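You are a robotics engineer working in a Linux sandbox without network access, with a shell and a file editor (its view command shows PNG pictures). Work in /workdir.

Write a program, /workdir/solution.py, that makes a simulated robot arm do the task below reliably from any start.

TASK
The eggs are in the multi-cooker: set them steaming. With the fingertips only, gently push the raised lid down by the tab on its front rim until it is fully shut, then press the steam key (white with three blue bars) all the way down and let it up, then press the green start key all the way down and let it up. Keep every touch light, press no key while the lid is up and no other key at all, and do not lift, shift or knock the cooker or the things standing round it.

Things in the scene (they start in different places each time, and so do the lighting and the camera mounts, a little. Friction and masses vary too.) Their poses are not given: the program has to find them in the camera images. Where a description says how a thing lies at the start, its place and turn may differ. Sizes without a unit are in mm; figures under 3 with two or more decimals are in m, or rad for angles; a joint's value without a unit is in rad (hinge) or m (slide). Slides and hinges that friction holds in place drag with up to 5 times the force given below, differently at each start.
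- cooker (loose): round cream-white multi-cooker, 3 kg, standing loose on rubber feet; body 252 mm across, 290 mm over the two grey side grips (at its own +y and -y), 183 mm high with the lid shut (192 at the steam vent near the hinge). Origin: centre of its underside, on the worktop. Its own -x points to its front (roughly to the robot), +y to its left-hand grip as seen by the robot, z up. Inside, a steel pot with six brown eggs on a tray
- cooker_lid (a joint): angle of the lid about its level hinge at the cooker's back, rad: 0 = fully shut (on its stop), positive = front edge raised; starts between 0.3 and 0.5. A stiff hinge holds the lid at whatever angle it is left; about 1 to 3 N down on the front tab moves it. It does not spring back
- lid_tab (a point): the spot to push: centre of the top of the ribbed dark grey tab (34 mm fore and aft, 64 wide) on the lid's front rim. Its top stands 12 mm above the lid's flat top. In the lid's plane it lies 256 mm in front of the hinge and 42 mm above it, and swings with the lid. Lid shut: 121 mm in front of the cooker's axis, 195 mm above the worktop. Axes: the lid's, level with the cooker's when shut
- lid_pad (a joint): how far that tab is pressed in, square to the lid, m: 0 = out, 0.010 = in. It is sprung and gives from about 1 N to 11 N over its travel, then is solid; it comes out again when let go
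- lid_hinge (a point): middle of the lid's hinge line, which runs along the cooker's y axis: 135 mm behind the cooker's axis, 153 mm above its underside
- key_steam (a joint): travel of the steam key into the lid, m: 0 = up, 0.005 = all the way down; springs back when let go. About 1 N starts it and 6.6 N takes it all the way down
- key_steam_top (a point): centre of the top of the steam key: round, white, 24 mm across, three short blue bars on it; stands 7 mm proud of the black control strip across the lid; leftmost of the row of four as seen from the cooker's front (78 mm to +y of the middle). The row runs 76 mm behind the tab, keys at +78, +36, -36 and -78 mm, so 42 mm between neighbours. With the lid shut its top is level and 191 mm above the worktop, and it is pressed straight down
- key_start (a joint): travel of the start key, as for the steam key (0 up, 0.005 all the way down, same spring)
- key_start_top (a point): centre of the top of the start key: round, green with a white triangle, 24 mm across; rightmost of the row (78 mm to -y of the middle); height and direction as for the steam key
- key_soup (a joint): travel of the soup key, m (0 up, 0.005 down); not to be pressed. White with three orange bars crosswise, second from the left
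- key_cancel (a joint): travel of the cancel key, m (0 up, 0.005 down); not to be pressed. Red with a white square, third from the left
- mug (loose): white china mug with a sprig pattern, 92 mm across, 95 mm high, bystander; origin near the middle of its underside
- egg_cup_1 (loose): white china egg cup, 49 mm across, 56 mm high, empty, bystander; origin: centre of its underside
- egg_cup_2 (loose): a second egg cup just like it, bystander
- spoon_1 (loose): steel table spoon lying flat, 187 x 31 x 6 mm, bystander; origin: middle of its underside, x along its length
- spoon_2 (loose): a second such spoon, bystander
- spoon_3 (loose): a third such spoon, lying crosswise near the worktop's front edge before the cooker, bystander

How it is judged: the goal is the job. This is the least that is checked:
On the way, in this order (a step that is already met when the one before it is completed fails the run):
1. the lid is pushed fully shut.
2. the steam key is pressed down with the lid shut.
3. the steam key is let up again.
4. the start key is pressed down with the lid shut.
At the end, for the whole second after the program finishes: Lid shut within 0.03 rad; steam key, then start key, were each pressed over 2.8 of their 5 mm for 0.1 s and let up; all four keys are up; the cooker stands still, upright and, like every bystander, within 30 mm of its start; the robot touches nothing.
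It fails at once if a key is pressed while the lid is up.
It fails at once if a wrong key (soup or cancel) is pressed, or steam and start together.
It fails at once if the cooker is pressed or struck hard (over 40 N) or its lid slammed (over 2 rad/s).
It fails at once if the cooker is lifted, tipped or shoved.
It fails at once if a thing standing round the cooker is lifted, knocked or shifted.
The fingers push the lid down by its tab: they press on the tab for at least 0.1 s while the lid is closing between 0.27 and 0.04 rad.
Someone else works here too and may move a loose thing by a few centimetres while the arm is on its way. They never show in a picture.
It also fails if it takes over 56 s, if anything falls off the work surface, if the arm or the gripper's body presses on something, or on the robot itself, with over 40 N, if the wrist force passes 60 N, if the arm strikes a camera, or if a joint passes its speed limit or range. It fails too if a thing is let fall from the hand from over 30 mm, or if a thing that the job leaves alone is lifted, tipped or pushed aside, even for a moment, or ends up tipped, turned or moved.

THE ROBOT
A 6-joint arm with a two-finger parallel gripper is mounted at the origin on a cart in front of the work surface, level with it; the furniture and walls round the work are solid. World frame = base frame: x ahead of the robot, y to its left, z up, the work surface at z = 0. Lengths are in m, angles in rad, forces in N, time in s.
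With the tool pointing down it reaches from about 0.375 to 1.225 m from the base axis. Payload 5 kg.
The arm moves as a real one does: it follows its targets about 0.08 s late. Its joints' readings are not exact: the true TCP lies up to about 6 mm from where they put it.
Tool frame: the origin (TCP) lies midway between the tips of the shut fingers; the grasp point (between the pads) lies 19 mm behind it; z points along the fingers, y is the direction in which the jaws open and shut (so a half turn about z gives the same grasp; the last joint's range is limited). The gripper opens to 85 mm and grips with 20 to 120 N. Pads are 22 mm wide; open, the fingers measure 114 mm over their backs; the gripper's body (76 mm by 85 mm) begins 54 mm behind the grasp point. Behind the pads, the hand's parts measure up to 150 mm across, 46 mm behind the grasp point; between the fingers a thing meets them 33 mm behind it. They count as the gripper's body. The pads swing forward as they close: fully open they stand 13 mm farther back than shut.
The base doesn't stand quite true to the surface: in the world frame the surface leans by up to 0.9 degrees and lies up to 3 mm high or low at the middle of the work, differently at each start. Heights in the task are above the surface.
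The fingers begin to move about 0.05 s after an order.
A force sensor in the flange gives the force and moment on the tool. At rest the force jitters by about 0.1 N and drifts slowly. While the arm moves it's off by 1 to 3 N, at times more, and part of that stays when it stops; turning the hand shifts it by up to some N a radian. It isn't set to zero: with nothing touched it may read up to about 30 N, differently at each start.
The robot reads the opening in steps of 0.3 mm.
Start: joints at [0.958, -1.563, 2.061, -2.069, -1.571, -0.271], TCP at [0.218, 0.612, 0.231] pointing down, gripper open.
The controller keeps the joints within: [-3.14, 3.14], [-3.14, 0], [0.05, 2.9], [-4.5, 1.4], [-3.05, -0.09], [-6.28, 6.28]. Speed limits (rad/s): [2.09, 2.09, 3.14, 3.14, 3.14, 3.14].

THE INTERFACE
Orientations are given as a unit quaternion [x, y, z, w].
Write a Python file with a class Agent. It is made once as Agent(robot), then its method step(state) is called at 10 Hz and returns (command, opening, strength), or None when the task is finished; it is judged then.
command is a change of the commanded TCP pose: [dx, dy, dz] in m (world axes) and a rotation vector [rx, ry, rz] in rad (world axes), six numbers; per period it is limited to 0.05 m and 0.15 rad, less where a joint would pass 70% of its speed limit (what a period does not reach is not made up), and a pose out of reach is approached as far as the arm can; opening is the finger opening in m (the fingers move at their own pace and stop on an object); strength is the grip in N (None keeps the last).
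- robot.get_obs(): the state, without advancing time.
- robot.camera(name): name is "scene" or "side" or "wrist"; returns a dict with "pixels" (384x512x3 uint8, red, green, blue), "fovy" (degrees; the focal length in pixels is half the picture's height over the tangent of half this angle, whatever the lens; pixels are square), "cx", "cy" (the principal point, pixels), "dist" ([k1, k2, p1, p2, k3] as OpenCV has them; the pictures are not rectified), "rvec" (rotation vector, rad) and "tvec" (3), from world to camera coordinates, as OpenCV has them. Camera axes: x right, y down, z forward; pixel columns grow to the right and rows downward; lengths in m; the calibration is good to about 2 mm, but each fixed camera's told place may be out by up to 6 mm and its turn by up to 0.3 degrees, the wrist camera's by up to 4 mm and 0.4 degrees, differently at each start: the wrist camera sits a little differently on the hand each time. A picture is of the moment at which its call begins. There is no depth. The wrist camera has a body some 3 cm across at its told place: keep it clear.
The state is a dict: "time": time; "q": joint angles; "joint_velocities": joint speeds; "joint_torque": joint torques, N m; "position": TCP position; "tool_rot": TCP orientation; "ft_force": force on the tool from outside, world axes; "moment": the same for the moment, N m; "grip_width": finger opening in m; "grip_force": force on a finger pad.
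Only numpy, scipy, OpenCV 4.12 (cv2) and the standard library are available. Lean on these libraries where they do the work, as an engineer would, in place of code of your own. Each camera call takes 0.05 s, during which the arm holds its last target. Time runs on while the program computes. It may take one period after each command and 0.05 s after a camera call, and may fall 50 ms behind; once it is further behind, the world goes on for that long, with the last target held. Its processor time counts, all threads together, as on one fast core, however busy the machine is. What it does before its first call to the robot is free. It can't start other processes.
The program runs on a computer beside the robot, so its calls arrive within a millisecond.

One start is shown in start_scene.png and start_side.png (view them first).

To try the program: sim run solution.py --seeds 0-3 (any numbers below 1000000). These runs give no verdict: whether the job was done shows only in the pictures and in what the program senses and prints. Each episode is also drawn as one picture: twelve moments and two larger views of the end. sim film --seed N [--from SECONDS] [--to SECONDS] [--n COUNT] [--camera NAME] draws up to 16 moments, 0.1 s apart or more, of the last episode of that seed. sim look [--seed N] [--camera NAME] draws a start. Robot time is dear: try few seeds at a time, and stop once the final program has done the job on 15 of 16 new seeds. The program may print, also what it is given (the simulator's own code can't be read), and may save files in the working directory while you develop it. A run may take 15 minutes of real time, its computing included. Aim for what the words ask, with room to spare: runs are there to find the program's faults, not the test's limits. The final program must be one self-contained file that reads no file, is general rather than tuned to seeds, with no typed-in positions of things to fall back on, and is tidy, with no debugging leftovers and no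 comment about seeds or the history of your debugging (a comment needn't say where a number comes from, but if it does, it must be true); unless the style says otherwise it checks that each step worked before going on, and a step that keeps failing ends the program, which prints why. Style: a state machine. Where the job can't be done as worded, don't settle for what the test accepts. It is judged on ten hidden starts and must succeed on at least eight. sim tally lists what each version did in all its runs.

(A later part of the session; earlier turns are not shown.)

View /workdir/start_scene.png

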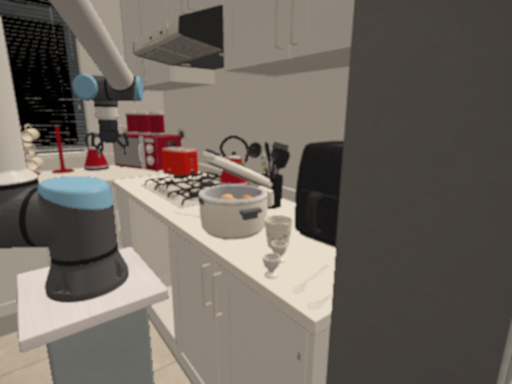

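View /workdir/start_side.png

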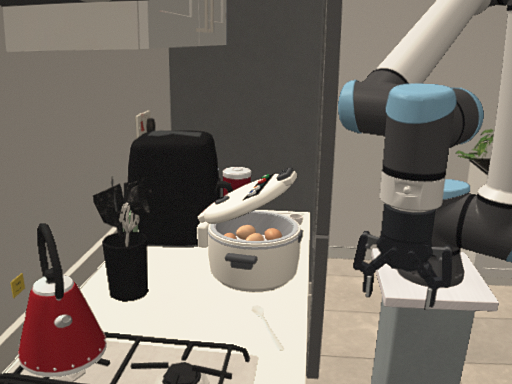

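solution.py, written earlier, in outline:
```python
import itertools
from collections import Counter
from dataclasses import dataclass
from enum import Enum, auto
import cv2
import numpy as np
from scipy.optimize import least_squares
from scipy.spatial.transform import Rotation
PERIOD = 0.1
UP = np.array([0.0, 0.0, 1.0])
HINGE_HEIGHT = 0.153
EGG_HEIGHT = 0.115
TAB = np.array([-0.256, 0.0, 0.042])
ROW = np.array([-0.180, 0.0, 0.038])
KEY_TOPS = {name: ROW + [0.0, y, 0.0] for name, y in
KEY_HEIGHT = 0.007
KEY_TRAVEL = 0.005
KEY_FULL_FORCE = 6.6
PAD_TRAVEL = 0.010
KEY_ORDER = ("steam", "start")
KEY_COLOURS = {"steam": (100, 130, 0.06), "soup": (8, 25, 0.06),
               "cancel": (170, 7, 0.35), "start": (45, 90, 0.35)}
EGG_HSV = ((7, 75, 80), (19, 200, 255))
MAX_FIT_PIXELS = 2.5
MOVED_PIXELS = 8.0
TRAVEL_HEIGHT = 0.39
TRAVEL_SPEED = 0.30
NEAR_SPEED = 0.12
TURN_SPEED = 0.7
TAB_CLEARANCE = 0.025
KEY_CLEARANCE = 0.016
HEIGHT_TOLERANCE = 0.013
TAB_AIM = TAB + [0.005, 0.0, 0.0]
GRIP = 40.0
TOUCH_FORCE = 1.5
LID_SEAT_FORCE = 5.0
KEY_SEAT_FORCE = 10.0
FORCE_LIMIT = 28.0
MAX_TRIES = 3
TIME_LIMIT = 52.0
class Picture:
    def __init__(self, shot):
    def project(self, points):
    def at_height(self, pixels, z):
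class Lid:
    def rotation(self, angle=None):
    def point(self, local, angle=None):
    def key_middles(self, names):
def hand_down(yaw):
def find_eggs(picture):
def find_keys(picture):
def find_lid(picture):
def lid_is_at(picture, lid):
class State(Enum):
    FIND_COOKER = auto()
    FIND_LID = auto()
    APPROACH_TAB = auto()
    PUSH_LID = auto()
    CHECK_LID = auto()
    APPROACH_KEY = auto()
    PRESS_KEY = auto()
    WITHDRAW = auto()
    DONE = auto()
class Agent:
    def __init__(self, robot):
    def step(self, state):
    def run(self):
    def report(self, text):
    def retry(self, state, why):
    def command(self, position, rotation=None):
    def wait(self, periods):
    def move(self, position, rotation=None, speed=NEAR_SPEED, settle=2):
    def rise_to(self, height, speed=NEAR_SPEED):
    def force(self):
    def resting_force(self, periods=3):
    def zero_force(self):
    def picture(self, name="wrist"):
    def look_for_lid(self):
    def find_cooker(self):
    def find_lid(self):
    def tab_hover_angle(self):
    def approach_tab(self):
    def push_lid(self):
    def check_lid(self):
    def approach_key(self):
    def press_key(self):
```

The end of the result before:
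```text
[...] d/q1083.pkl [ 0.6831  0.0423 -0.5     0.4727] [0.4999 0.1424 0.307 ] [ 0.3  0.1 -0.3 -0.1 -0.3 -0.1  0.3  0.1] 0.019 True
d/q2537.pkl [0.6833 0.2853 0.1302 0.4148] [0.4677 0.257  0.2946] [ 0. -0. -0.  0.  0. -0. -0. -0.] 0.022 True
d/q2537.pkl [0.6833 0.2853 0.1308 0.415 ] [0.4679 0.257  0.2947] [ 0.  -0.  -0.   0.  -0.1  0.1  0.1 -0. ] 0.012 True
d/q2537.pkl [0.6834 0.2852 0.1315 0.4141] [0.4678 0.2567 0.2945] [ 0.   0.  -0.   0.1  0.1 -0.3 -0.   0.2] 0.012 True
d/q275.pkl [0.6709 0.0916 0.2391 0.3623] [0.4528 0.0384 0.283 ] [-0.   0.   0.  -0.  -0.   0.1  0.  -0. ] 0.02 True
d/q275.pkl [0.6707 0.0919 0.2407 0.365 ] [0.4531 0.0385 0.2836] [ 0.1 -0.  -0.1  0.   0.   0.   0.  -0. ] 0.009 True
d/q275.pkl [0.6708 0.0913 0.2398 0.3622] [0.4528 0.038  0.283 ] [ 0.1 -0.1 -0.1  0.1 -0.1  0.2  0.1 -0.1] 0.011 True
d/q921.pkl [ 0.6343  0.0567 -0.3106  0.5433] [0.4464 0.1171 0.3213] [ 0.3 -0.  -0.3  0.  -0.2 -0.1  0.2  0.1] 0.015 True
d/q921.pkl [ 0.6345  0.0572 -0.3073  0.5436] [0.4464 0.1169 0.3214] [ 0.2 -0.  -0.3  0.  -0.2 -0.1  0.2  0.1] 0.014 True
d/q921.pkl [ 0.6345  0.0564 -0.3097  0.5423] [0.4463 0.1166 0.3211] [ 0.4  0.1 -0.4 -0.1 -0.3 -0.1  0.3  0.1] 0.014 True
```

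```bash
cd /workdir; sim run dev.py --seeds 0-2; cat > pl.py <<'E'
import pickle,sys,numpy as np
np.set_printoptions(precision=2,suppress=True,linewidth=200)
log,pics=pickle.load(open(sys.argv[1],'rb'))
for t,s,p,c,f in log:
    if s in('PUSH_LID','PRESS_KEY'): print('%.2f'%t,s[:5],'%.2f'%(p[2]*1000),(c-p)*1000,f)
E
ls d
```

```text
seed 0: ran (32.6 s, 0.15 s of it while the program computed)
  peaks (forces smoothed over 0.04 s; joint_speed as a share of its limit): {'wrist_N': 18.12, 'joint_speed': 0.32}
  printed:
      0.0 s  FIND_COOKER: eggs at [0.512 0.093]
      4.2 s  FIND_LID: hinge at [0.634 0.057], turned -0.31, open 0.54
     13.1 s  PUSH_LID: hinge drag 1.3 N, seated with 6.9 N
     14.5 s  CHECK_LID: lid shut, keys +11.8 mm from their nominal height
     21.3 s  PRESS_KEY: steam key went 4.9 mm under 16.1 N and was let up
     23.3 s  CHECK_LID: lid shut, keys +11.7 mm from their nominal height
     30.0 s  PRESS_KEY: start key went 4.4 mm under 13.2 N and was let up
     31.1 s  WITHDRAW: job done
    tag 0561
seed 1: ran (32.13 s, 0.08 s of it while the program computed)
  peaks (forces smoothed over 0.04 s; joint_speed as a share of its limit): {'wrist_N': 16.04, 'joint_speed': 0.22}
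  printed:
      0.0 s  FIND_COOKER: eggs at [0.546 0.257]
      4.0 s  FIND_LID: hinge at [0.683 0.285], turned 0.13, open 0.41
     12.4 s  PUSH_LID: hinge drag 1.4 N, seated with 7.7 N
     13.9 s  CHECK_LID: lid shut, keys +8.2 mm from their nominal height
     20.8 s  PRESS_KEY: steam key went 4.3 mm under 12.2 N and was let up
     22.8 s  CHECK_LID: lid shut, keys +8.3 mm from their nominal height
     29.6 s  PRESS_KEY: start key went 4.8 mm under 13.7 N and was let up
     30.7 s  WITHDRAW: job done
    tag 2849
seed 2: ran (32.22 s, 0.07 s of it while the program computed)
  peaks (forces smoothed over 0.04 s; joint_speed as a share of its limit): {'wrist_N': 18.98, 'joint_speed': 0.29}
  printed:
      0.0 s  FIND_COOKER: eggs at [0.578 0.11 ]
      4.3 s  FIND_LID: hinge at [0.683 0.042], turned -0.50, open 0.47
     13.2 s  PUSH_LID: hinge drag 1.7 N, seated with 7.3 N
     14.7 s  CHECK_LID: lid shut, keys +7.9 mm from their nominal height
     21.0 s  PRESS_KEY: steam key went 5.2 mm under 12.8 N and was let up
     23.0 s  CHECK_LID: lid shut, keys +7.9 mm from their nominal height
     29.7 s  PRESS_KEY: start key went 4.5 mm under 16.4 N and was let up
     30.8 s  WITHDRAW: job done
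    tag 0431
seed 0 drawn, picture: /workdir/pics/film_13_0.png
seed 1 drawn, picture: /workdir/pics/film_13_1.png
seed 2 drawn, picture: /workdir/pics/film_13_2.png
3 run
p1799215058627.pkl
p1799215058846.pkl
p1799215059047.pkl
p1799215059080.pkl
p1799215065801.pkl
p1799215066067.pkl
q1083.pkl
q2537.pkl
q275.pkl
q921.pkl
r0431.pkl
r0561.pkl
r2849.pkl
```

```bash
cd /workdir; python3 pl.py d/r0561.pkl; cat > sh.py <<'E'
import pickle,sys,cv2,numpy as np
ims=[]
for f in sys.argv[1:]:
    log,pics=pickle.load(open(f,'rb'))
    for t,s,n,c in pics[2:]:
        im=c['pixels'][...,::-1].copy()
        if n=='side': im=cv2.resize(im[140:284,165:357],(512,384),interpolation=cv2.INTER_CUBIC)
        cv2.putText(im,'%.1f %s'%(t,s),(5,20),0,.6,(0,0,255),2);ims.append(im)
while len(ims)%4: ims.append(0*ims[0])
cv2.imwrite('a.png',np.vstack([np.hstack(ims[i:i+4]) for i in range(0,len(ims),4)]))
E
python3 sh.py d/r0561.pkl
```

View /workdir/a.png

View /workdir/pics/film_13_0.png

```text
5.47 PUSH_ 336.89 [-0.08  0.01 -0.06] [-0.02 -0.02  0.02]
5.62 PUSH_ 336.89 [-0.18  0.01 -0.07] [-0.04  0.16  0.09]
5.72 PUSH_ 336.88 [-0.16  0.01 -0.06] [ 0.19 -0.19  0.17]
5.83 PUSH_ 336.88 [-1.44  0.45 -1.44] [ 0.1  -0.06 -0.06]
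5.92 PUSH_ 336.45 [-2.34  0.72 -2.41] [ 0.66 -0.1   0.62]
6.03 PUSH_ 335.15 [-2.4   0.76 -2.5 ] [0.32 0.44 0.24]
6.12 PUSH_ 333.74 [-2.37  0.75 -2.51] [ 0.28  0.49 -0.34]
6.22 PUSH_ 332.33 [-2.34  0.74 -2.52] [ 0.22 -0.4  -0.24]
6.33 PUSH_ 330.92 [-2.32  0.74 -2.55] [ 0.13 -0.04  0.31]
6.42 PUSH_ 329.50 [-2.31  0.73 -2.57] [ 0.05  0.1  -0.55]
6.53 PUSH_ 328.06 [-2.29  0.72 -2.59] [ 0.08 -0.26 -0.18]
6.62 PUSH_ 326.61 [-2.27  0.72 -2.61] [0.05 0.26 0.07]
6.72 PUSH_ 325.15 [-2.25  0.71 -2.62] [0.82 0.35 0.13]
6.83 PUSH_ 323.68 [-2.23  0.71 -2.64] [ 0.62  0.24 -0.14]
6.92 PUSH_ 322.19 [-2.21  0.7  -2.66] [-0.13  0.7   0.27]
7.03 PUSH_ 320.70 [-2.19  0.7  -2.68] [ 0.35 -0.01 -0.3 ]
7.12 PUSH_ 319.20 [-2.17  0.69 -2.7 ] [-0.02  0.44  0.38]
7.22 PUSH_ 317.69 [-2.15  0.68 -2.71] [ 0.5   0.59 -0.1 ]
7.33 PUSH_ 316.17 [-2.13  0.68 -2.73] [ 0.93  0.25 -0.21]
7.42 PUSH_ 314.65 [-2.12  0.67 -2.75] [ 1.32 -0.06  0.25]
7.53 PUSH_ 313.29 [-2.28  0.72 -2.95] [ 3.15 -0.25  0.53]
7.62 PUSH_ 311.76 [-2.27  0.71 -2.99] [ 2.74 -0.13  0.07]
7.72 PUSH_ 310.20 [-2.25  0.7  -3.01] [2.57 0.07 0.25]
7.83 PUSH_ 308.63 [-2.23  0.69 -3.02] [3.06 0.04 0.41]
7.92 PUSH_ 307.05 [-2.21  0.69 -3.04] [2.91 0.34 1.13]
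8.03 PUSH_ 305.46 [-2.19  0.68 -3.06] [ 2.67 -0.27  0.49]
8.12 PUSH_ 303.87 [-2.18  0.67 -3.08] [ 2.47 -0.08  1.02]
8.22 PUSH_ 302.26 [-2.69  0.84 -3.91] [ 2.47 -0.16  1.3 ]
8.32 PUSH_ 300.40 [-3.05  0.95 -4.5 ] [ 2.5  -1.31  1.56]
8.43 PUSH_ 298.00 [-3.03  0.94 -4.59] [ 2.36 -0.57  1.27]
8.53 PUSH_ 295.53 [-2.97  0.92 -4.61] [2.5  0.18 0.66]
8.62 PUSH_ 293.05 [-2.92  0.91 -4.65] [ 2.64 -1.2   0.33]
8.72 PUSH_ 290.55 [-2.87  0.89 -4.68] [ 3.01 -0.21  1.28]
8.82 PUSH_ 288.03 [-2.82  0.87 -4.71] [2.47 0.04 0.14]
8.93 PUSH_ 285.50 [-2.78  0.86 -4.75] [ 2.   -0.37  1.39]
9.03 PUSH_ 282.93 [-2.73  0.84 -4.77] [ 2.14 -0.69  1.47]
9.12 PUSH_ 280.36 [-2.68  0.83 -4.8 ] [ 2.24 -0.41  1.42]
9.22 PUSH_ 277.77 [-2.62  0.81 -4.84] [ 2.07 -0.52  0.68]
9.32 PUSH_ 275.15 [-2.57  0.79 -4.86] [ 2.6  -0.03  1.24]
9.43 PUSH_ 272.53 [-2.52  0.77 -4.89] [ 2.27 -0.07  1.54]
9.53 PUSH_ 269.89 [-2.47  0.76 -4.92] [ 2.56 -0.17  0.61]
9.62 PUSH_ 267.23 [-2.42  0.74 -4.95] [ 3.   -0.27  1.48]
9.72 PUSH_ 264.56 [-2.37  0.72 -4.97] [ 1.96 -0.51  0.55]
9.82 PUSH_ 261.87 [-2.31  0.71 -5.  ] [ 2.76 -0.32  1.14]
9.93 PUSH_ 259.17 [-2.26  0.69 -5.03] [ 2.36 -0.11  1.18]
10.03 PUSH_ 256.44 [-2.21  0.67 -5.05] [1.75 0.4  0.29]
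10.12 PUSH_ 253.71 [-2.16  0.65 -5.08] [2.37 0.55 0.87]
10.22 PUSH_ 250.96 [-2.11  0.64 -5.1 ] [1.47 0.26 1.31]
10.32 PUSH_ 248.20 [-2.05  0.62 -5.12] [ 2.45 -0.25  1.35]
10.43 PUSH_ 245.43 [-2.    0.6  -5.14] [2.37 0.01 1.38]
10.53 PUSH_ 242.64 [-1.95  0.58 -5.16] [ 1.91 -0.09  1.42]
10.62 PUSH_ 239.84 [-1.89  0.56 -5.18] [ 2.47 -0.39  1.5 ]
10.72 PUSH_ 237.03 [-1.83  0.55 -5.2 ] [ 2.28 -0.43  1.67]
10.82 PUSH_ 234.21 [-1.78  0.53 -5.22] [ 1.74 -0.77  1.37]
10.93 PUSH_ 231.38 [-1.73  0.51 -5.24] [ 2.09 -0.42  0.95]
11.03 PUSH_ 228.50 [-1.67  0.49 -5.22] [ 2.17 -0.43  1.4 ]
11.12 PUSH_ 225.67 [-1.62  0.47 -5.27] [ 1.34 -0.45  1.17]
11.22 PUSH_ 222.82 [-1.56  0.46 -5.29] [1.7  0.12 1.18]
11.32 PUSH_ 219.94 [-1.5   0.44 -5.3 ] [ 0.82 -0.36  1.1 ]
11.43 PUSH_ 217.06 [-1.45  0.42 -5.32] [ 1.85 -0.68  0.31]
11.53 PUSH_ 214.17 [-1.39  0.4  -5.33] [ 1.52 -0.08  0.79]
11.62 PUSH_ 211.27 [-1.34  0.39 -5.35] [ 1.49 -0.16  1.89]
11.72 PUSH_ 208.36 [-0.9   0.25 -3.41] [ 2.13 -0.36  2.01]
11.82 PUSH_ 206.03 [-0.55  0.14 -2.05] [ 1.58 -0.04  1.28]
11.93 PUSH_ 204.94 [-0.55  0.14 -1.94] [ 2.21 -0.21  1.38]
12.03 PUSH_ 203.99 [-0.56  0.14 -1.97] [ 2.01 -0.37  0.9 ]
12.12 PUSH_ 203.03 [-0.56  0.14 -1.98] [ 2.27 -0.18  1.26]
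12.22 PUSH_ 202.06 [-0.57  0.13 -1.99] [1.84 0.24 1.37]
12.32 PUSH_ 201.14 [-0.63  0.15 -2.05] [2.49 0.18 2.13]
12.43 PUSH_ 200.29 [-0.76  0.18 -2.18] [ 3.3  -0.16  2.85]
12.53 PUSH_ 199.45 [-0.89  0.21 -2.31] [ 4.12 -0.43  3.94]
12.62 PUSH_ 198.59 [-1.01  0.23 -2.44] [ 5.22 -1.03  4.73]
12.72 PUSH_ 197.73 [-1.12  0.25 -2.55] [ 5.88 -1.35  5.61]
12.82 PUSH_ 196.88 [-1.09  0.23 -1.7 ] [ 6.92 -1.6   6.29]
12.93 PUSH_ 196.31 [-1.06  0.21 -1.13] [ 7.03 -1.94  6.8 ]
13.03 PUSH_ 196.26 [-1.07  0.21 -1.08] [ 6.76 -2.07  6.93]
16.27 PRESS 218.77 [-0.    0.   -1.02] [ 0.02 -0.   -0.01]
16.43 PRESS 218.47 [-0.04  0.   -1.73] [-0.13 -0.18  0.01]
16.52 PRESS 217.53 [-0.02  0.   -1.79] [0.35 0.32 0.04]
16.62 PRESS 216.52 [-0.01  0.   -1.77] [ 0.41  0.16 -0.28]
16.73 PRESS 215.51 [-0.    0.01 -1.77] [ 0.34  0.52 -0.32]
16.82 PRESS 214.51 [-0.    0.   -1.77] [0.64 0.21 0.07]
16.93 PRESS 213.51 [-0.    0.   -1.77] [ 0.85 -0.28 -0.14]
17.02 PRESS 212.51 [-0.01  0.   -1.77] [ 0.36 -0.32  0.4 ]
17.12 PRESS 211.51 [-0.    0.   -1.77] [ 0.45 -0.05  0.79]
17.23 PRESS 210.51 [-0.    0.   -1.77] [ 0.55 -0.36  0.02]
17.32 PRESS 209.52 [-0.01  0.01 -1.77] [ 0.22 -0.18 -0.16]
17.43 PRESS 208.51 [-0.01  0.   -1.77] [ 0.3  -0.41 -0.29]
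17.52 PRESS 207.52 [-0.01  0.01 -1.77] [ 0.28 -0.28 -0.48]
17.62 PRESS 206.52 [-0.    0.01 -1.77] [ 0.27 -0.24 -0.68]
17.73 PRESS 205.51 [-0.    0.   -1.77] [-0.26 -0.19 -0.4 ]
17.82 PRESS 204.51 [-0.01  0.01 -1.77] [ 0.42 -0.15  0.  ]
17.93 PRESS 203.51 [-0.    0.   -1.77] [ 0.3   0.26 -0.04]
18.02 PRESS 202.51 [-0.01  0.   -1.77] [ 0.43 -0.13  0.18]
18.12 PRESS 201.51 [-0.01  0.01 -1.77] [0.53 0.02 0.13]
18.23 PRESS 200.52 [-0.01  0.   -1.77] [ 0.26 -0.64  0.01]
18.32 PRESS 199.55 [-0.03 -0.   -1.81] [-0.04 -0.26  1.86]
18.43 PRESS 198.60 [-0.05 -0.01 -1.86] [-1.07 -0.07  2.97]
18.52 PRESS 197.65 [-0.08 -0.02 -1.16] [-1.41 -0.22  4.05]
18.62 PRESS 196.92 [-0.08 -0.03 -0.68] [-1.79  0.3   4.13]
18.73 PRESS 196.65 [-0.09 -0.03 -0.65] [-2.16  0.22  4.83]
18.82 PRESS 196.41 [-0.1  -0.04 -0.67] [-2.24  0.28  5.03]
18.93 PRESS 196.17 [-0.1  -0.04 -0.68] [-2.28  0.02  5.34]
19.02 PRESS 195.94 [-0.11 -0.04 -0.69] [-2.44 -0.13  5.39]
19.12 PRESS 195.70 [-0.11 -0.04 -0.7 ] [-2.55 -0.17  5.96]
19.23 PRESS 195.46 [-0.11 -0.04 -0.71] [-2.7   0.21  6.3 ]
19.32 PRESS 195.22 [-0.12 -0.05 -0.72] [-2.88  0.27  6.08]
19.43 PRESS 194.98 [-0.12 -0.05 -0.73] [-3.09  0.3   6.39]
19.52 PRESS 194.79 [-0.16 -0.06 -0.8 ] [-4.83  0.03  9.82]
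19.62 PRESS 194.67 [-0.19 -0.07 -0.68] [-7.28  0.29 13.6 ]
19.73 PRESS 194.61 [-0.22 -0.08 -0.62] [-8.85  0.04 15.77]
19.82 PRESS 194.61 [-0.22 -0.07 -0.62] [-8.95  0.03 15.63]
19.93 PRESS 194.62 [-0.22 -0.08  0.07] [-8.73 -0.03 15.57]
20.12 PRESS 194.78 [-0.18 -0.07  1.79] [-6.03 -0.03 10.59]
20.23 PRESS 195.56 [-0.08 -0.05  3.78] [-3.18  0.26  5.57]
20.32 PRESS 197.54 [-0.05 -0.03  5.17] [-1.48  0.05  3.21]
20.43 PRESS 200.33 [ 0.   -0.01  6.04] [ 0.75 -0.19 -0.47]
20.52 PRESS 203.68 [0.01 0.   6.35] [ 0.56 -0.77 -0.32]
20.62 PRESS 207.32 [-0.    0.    6.07] [ 0.91 -0.31 -0.95]
20.73 PRESS 210.91 [-0.02  0.    5.26] [ 0.31  0.04 -1.15]
20.82 PRESS 214.11 [-0.03  0.    3.94] [-0.02 -0.38 -0.09]
20.93 PRESS 216.65 [-0.04  0.    2.1 ] [-0.12 -0.35 -0.91]
21.02 PRESS 218.22 [-0.06  0.    0.52] [ 0.19  0.13 -0.22]
21.12 PRESS 218.77 [0. 0. 0.] [ 0.33 -0.06 -0.18]
21.23 PRESS 218.79 [ 0.05  0.01 -0.02] [ 0.62 -0.24 -0.37]
25.07 PRESS 218.71 [-0.   -0.02 -1.01] [-0.04 -0.03  0.03]
25.23 PRESS 218.41 [-0.04 -0.01 -1.71] [ 0.19 -0.34  0.09]
25.32 PRESS 217.47 [-0.02 -0.01 -1.77] [-0.27 -0.06  0.13]
25.43 PRESS 216.46 [-0.   -0.02 -1.76] [ 0.21 -0.28 -0.35]
25.52 PRESS 215.46 [-0.   -0.02 -1.76] [ 0.42 -0.55 -0.06]
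25.62 PRESS 214.45 [-0.   -0.02 -1.75] [ 0.17 -0.77  0.26]
25.73 PRESS 213.46 [-0.   -0.01 -1.76] [-0.17 -0.54  0.59]
25.82 PRESS 212.45 [-0.   -0.02 -1.75] [ 0.02 -0.64  0.32]
25.93 PRESS 211.46 [-0.   -0.02 -1.76] [ 0.26 -0.61  0.36]
26.02 PRESS 210.45 [-0.   -0.02 -1.75] [ 0.08 -0.53  0.58]
26.12 PRESS 209.46 [-0.   -0.02 -1.76] [ 0.7  -0.78  0.56]
26.23 PRESS 208.46 [-0.   -0.02 -1.76] [ 0.13 -0.78  0.27]
26.32 PRESS 207.46 [-0.   -0.02 -1.76] [ 0.07 -0.83  0.01]
26.43 PRESS 206.46 [-0.   -0.02 -1.76] [ 0.23 -1.1  -0.16]
26.52 PRESS 205.45 [-0.   -0.02 -1.76] [ 0.11 -0.41 -0.08]
26.62 PRESS 204.46 [-0.   -0.02 -1.76] [-0.05 -0.89  0.02]
26.73 PRESS 203.45 [-0.   -0.01 -1.76] [-0.01 -0.95 -0.02]
26.82 PRESS 202.46 [-0.   -0.01 -1.76] [-0.17 -1.13 -0.13]
26.93 PRESS 201.46 [-0.   -0.02 -1.76] [-0.02 -0.58 -0.14]
27.02 PRESS 200.45 [-0.   -0.02 -1.76] [ 0.3  -1.   -0.09]
27.12 PRESS 199.45 [-0.   -0.02 -1.75] [ 0.52 -0.66 -0.34]
27.23 PRESS 198.46 [-0.   -0.02 -1.76] [ 0.26 -0.4   0.34]
27.32 PRESS 197.51 [-0.04 -0.01 -1.82] [-0.11  0.25  1.76]
27.43 PRESS 196.56 [-0.06 -0.01 -1.86] [-1.04  0.25  2.96]
27.52 PRESS 195.59 [-0.07 -0.02 -1.14] [-1.51  0.62  4.18]
27.62 PRESS 194.87 [-0.08 -0.02 -0.67] [-2.09  0.61  5.04]
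27.73 PRESS 194.58 [-0.09 -0.02 -0.63] [-2.64  0.81  5.05]
27.82 PRESS 194.34 [-0.09 -0.02 -0.64] [-2.9   0.74  5.45]
27.93 PRESS 194.11 [-0.1  -0.02 -0.66] [-3.06  0.68  5.7 ]
28.02 PRESS 193.86 [-0.1  -0.02 -0.66] [-3.07  0.95  5.95]
28.12 PRESS 193.62 [-0.11 -0.02 -0.67] [-3.16  1.24  6.19]
28.23 PRESS 193.38 [-0.11 -0.02 -0.68] [-3.61  1.06  6.49]
28.32 PRESS 193.20 [-0.15 -0.01 -0.5 ] [-5.79  1.55 10.46]
28.43 PRESS 193.14 [-0.17  0.   -0.44] [-7.53  2.02 12.75]
28.52 PRESS 193.14 [-0.17 -0.   -0.44] [-7.53  1.99 12.59]
28.62 PRESS 193.15 [-0.17 -0.    0.28] [-7.51  2.13 12.35]
28.82 PRESS 193.32 [-0.14 -0.01  2.09] [-4.72  1.04  6.93]
28.93 PRESS 194.25 [-0.07 -0.03  4.07] [-2.79  0.68  5.42]
29.02 PRESS 196.35 [-0.03 -0.03  5.5 ] [-1.48  0.9   3.32]
29.12 PRESS 199.30 [ 0.01 -0.02  6.4 ] [ 1.   -0.75 -0.26]
29.23 PRESS 202.86 [ 0.01 -0.02  6.69] [-0.02 -1.58 -0.71]
29.32 PRESS 206.69 [-0.   -0.01  6.4 ] [ 0.81 -1.02  0.09]
29.43 PRESS 210.44 [-0.01 -0.01  5.55] [ 0.3  -0.68 -0.  ]
29.52 PRESS 213.82 [-0.03 -0.01  4.16] [-0.16  0.38 -1.05]
29.62 PRESS 216.48 [-0.05 -0.    2.22] [-0.05 -0.01 -1.35]
29.73 PRESS 218.13 [-0.05 -0.    0.57] [ 0.42 -0.35 -0.72]
29.82 PRESS 218.71 [0. 0. 0.] [ 0.5  -0.09 -0.43]
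29.93 PRESS 218.73 [ 0.06 -0.02 -0.01] [ 0.5  -0.27 -0.78]
```

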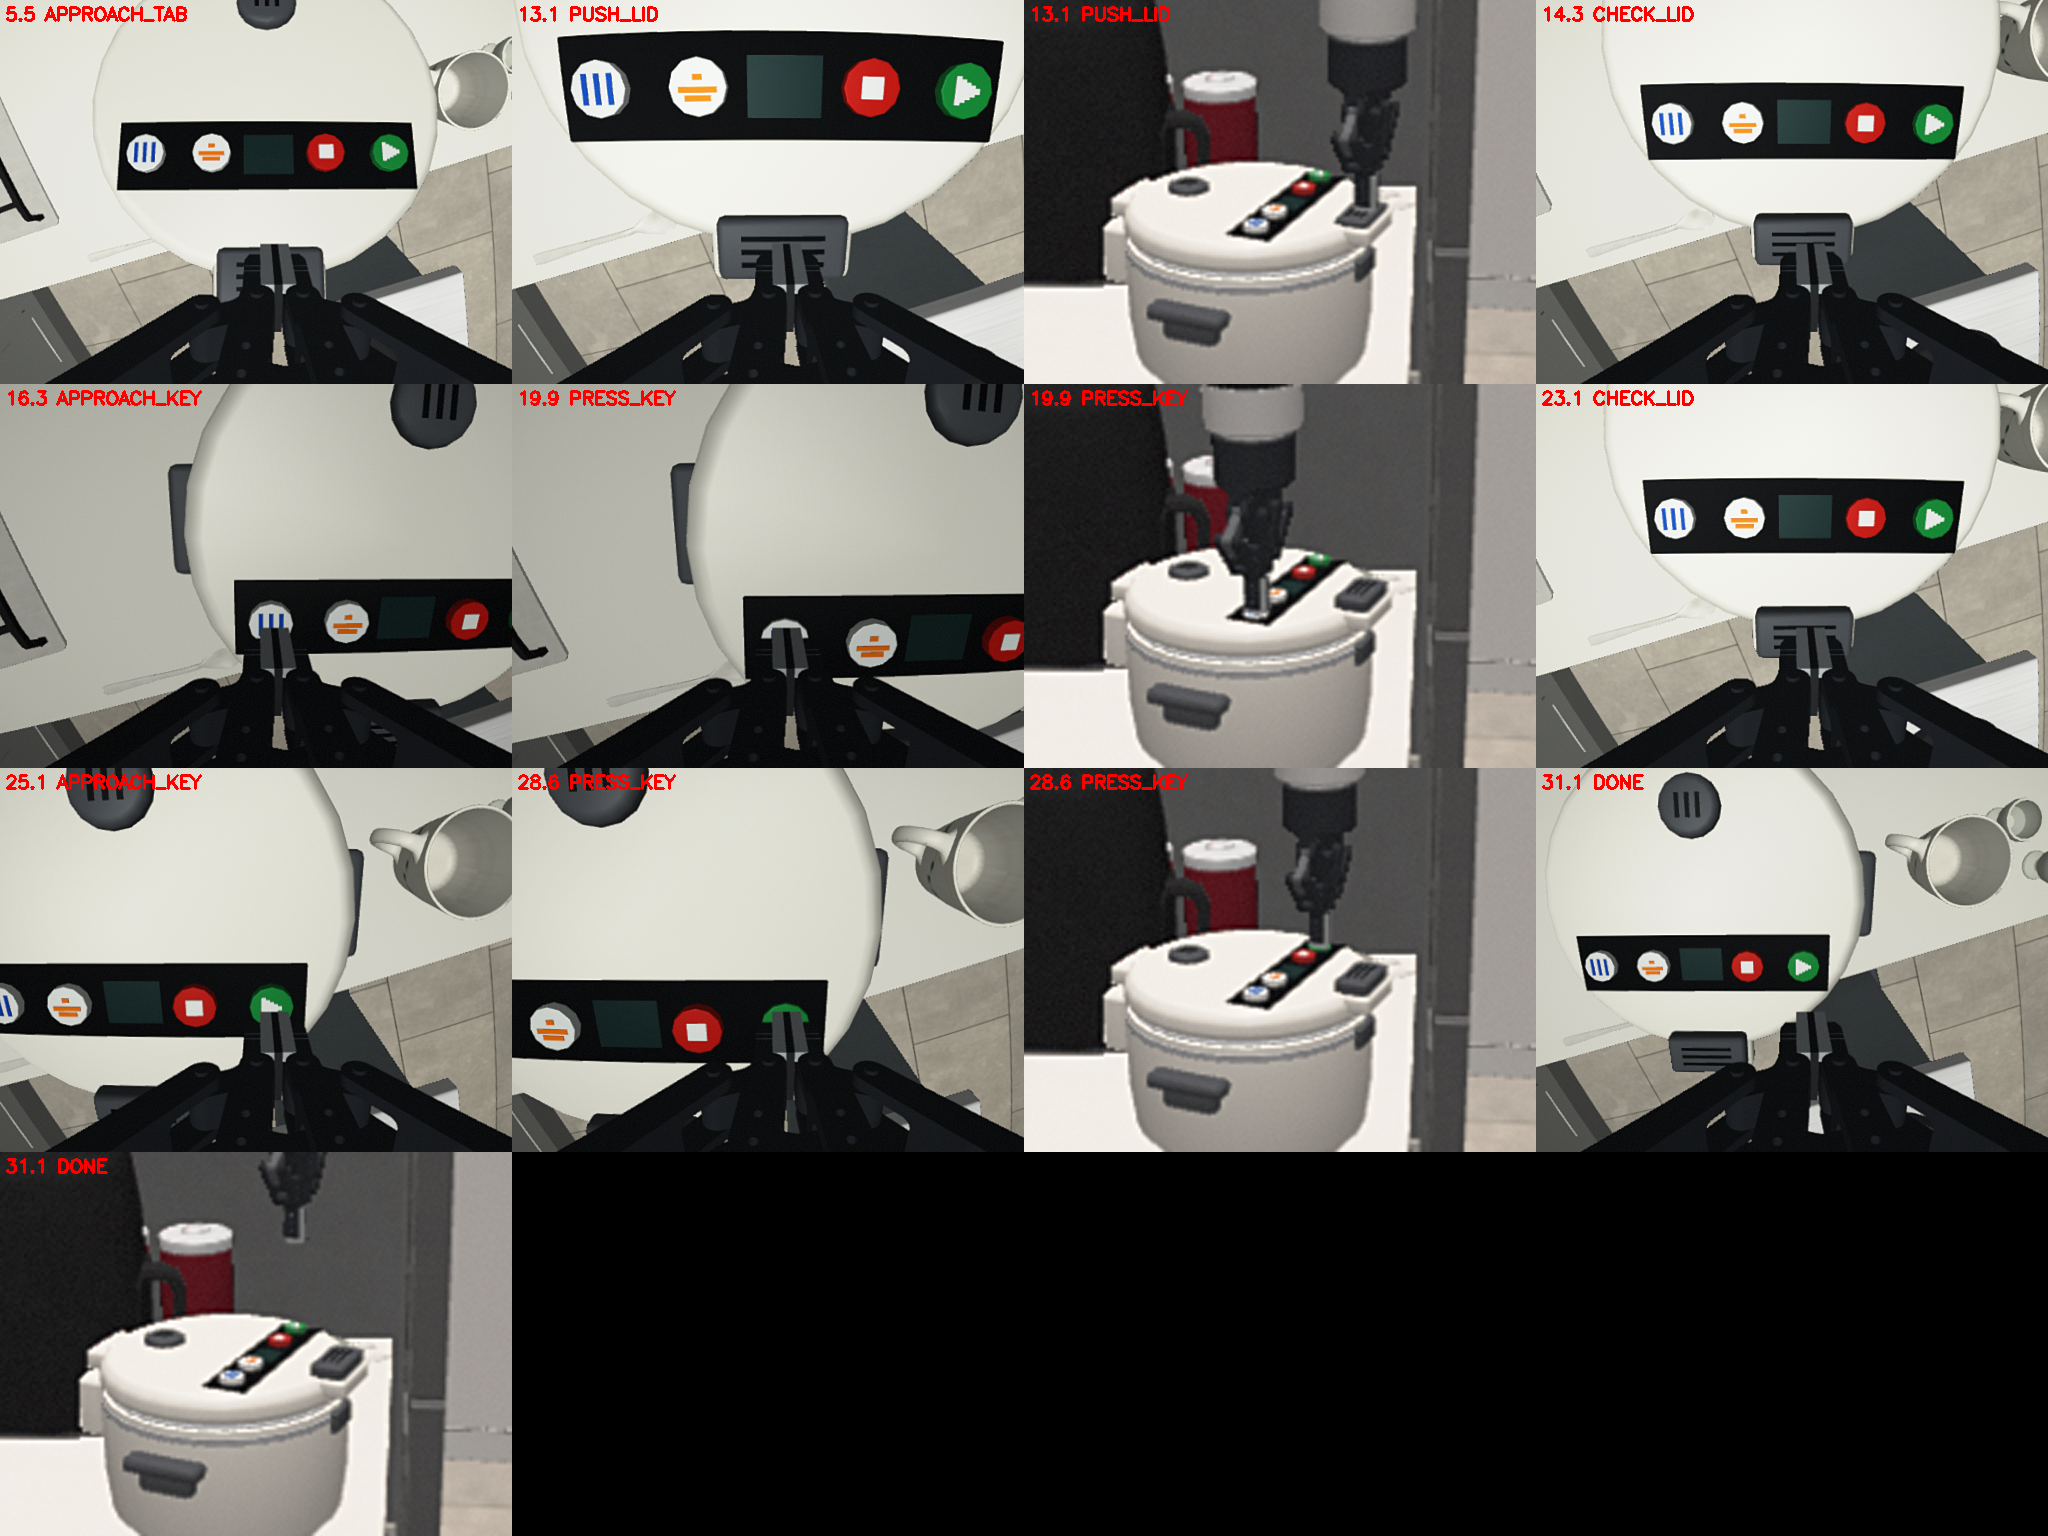

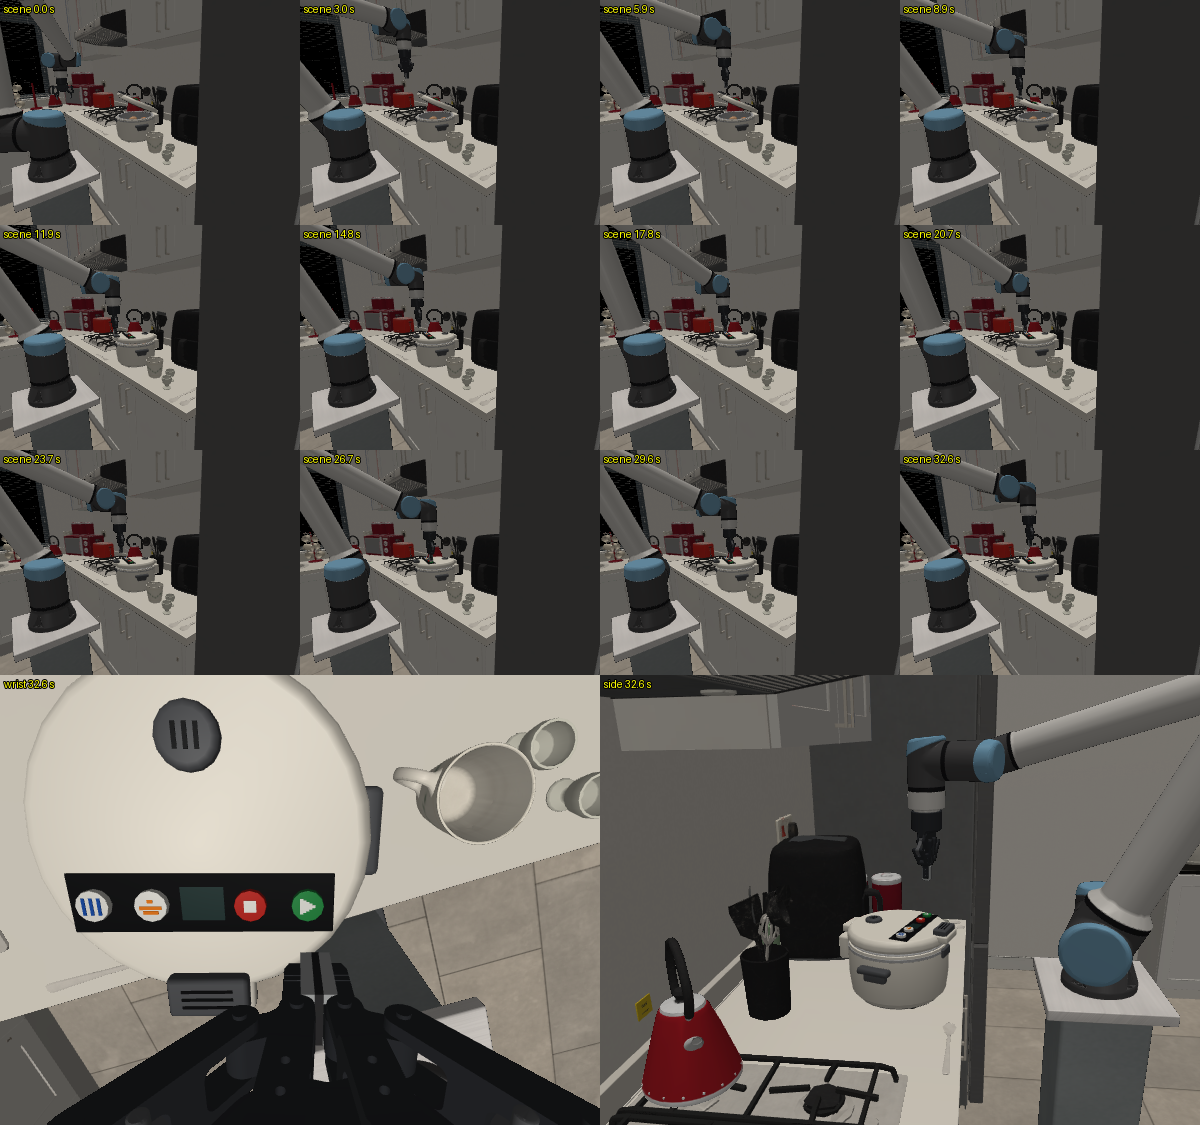

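```bash
cd /workdir; cat > sh2.py <<'E'
import pickle,sys,cv2,numpy as np
import solution as S
from scipy.spatial.transform import Rotation as R
rows=[]
for f in sys.argv[1:]:
    log,pics=pickle.load(open(f,'rb'));ims=[]
    for t,s,n,c in pics[1:]:
        if n!='wrist':continue
        p=S.Picture(c);l=S.find_lid(p)
        if l: print(f,'%.1f'%t,s,np.round([l.x,l.y,l.yaw,l.angle],4))
        if s in('PUSH_LID','PRESS_KEY'):
            ims.append(cv2.resize(c['pixels'][190:310,200:350,::-1],None,fx=4,fy=4,interpolation=cv2.INTER_CUBIC))
    rows.append(np.hstack(ims[-3:]))
    print([round(p[2]*1000,1) for (t,s,p,c,f),(t0,s0,p0,c0,f0) in zip(log[1:],log) if s=='PRESS_KEY' and f[2]>1.5>f0[2]])
cv2.imwrite('a.png',np.vstack(rows))
E
python3 sh2.py d/r*.pkl
```

View /workdir/a.png

```text
d/r0431.pkl 4.1 FIND_LID [ 0.6833  0.0422 -0.5002  0.4708]
d/r0431.pkl 5.9 APPROACH_TAB [ 0.683   0.0438 -0.4984  0.4727]
d/r0431.pkl 13.2 PUSH_LID [ 0.6866  0.0427 -0.4993  0.0413]
d/r0431.pkl 14.5 CHECK_LID [ 0.6867  0.0431 -0.4964  0.0441]
d/r0431.pkl 22.8 CHECK_LID [ 0.6867  0.0432 -0.496   0.0441]
d/r0431.pkl 30.8 DONE [ 0.6873  0.0429 -0.4928  0.0557]
[np.float64(197.6), np.float64(194.7)]
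d/r0561.pkl 4.0 FIND_LID [ 0.6343  0.0568 -0.3101  0.5441]
d/r0561.pkl 5.5 APPROACH_TAB [ 0.6342  0.0573 -0.3077  0.5437]
d/r0561.pkl 13.1 PUSH_LID [ 0.6407  0.0551 -0.3112  0.0636]
d/r0561.pkl 14.3 CHECK_LID [ 0.6408  0.0559 -0.3083  0.0662]
d/r0561.pkl 23.1 CHECK_LID [ 0.6409  0.0561 -0.3069  0.0657]
d/r0561.pkl 31.1 DONE [ 0.6409  0.0564 -0.302   0.0842]
[np.float64(199.5), np.float64(197.5)]
d/r2849.pkl 3.8 FIND_LID [0.6834 0.2853 0.1305 0.4137]
d/r2849.pkl 5.5 APPROACH_TAB [0.6833 0.2849 0.1314 0.4137]
d/r2849.pkl 12.4 PUSH_LID [0.6859 0.2846 0.1284 0.0437]
d/r2849.pkl 13.7 CHECK_LID [0.6857 0.2849 0.1292 0.0459]
d/r2849.pkl 22.6 CHECK_LID [0.6857 0.285  0.1295 0.0462]
d/r2849.pkl 30.7 DONE [0.6859 0.2847 0.1291 0.0501]
[np.float64(195.0), np.float64(195.0)]
```

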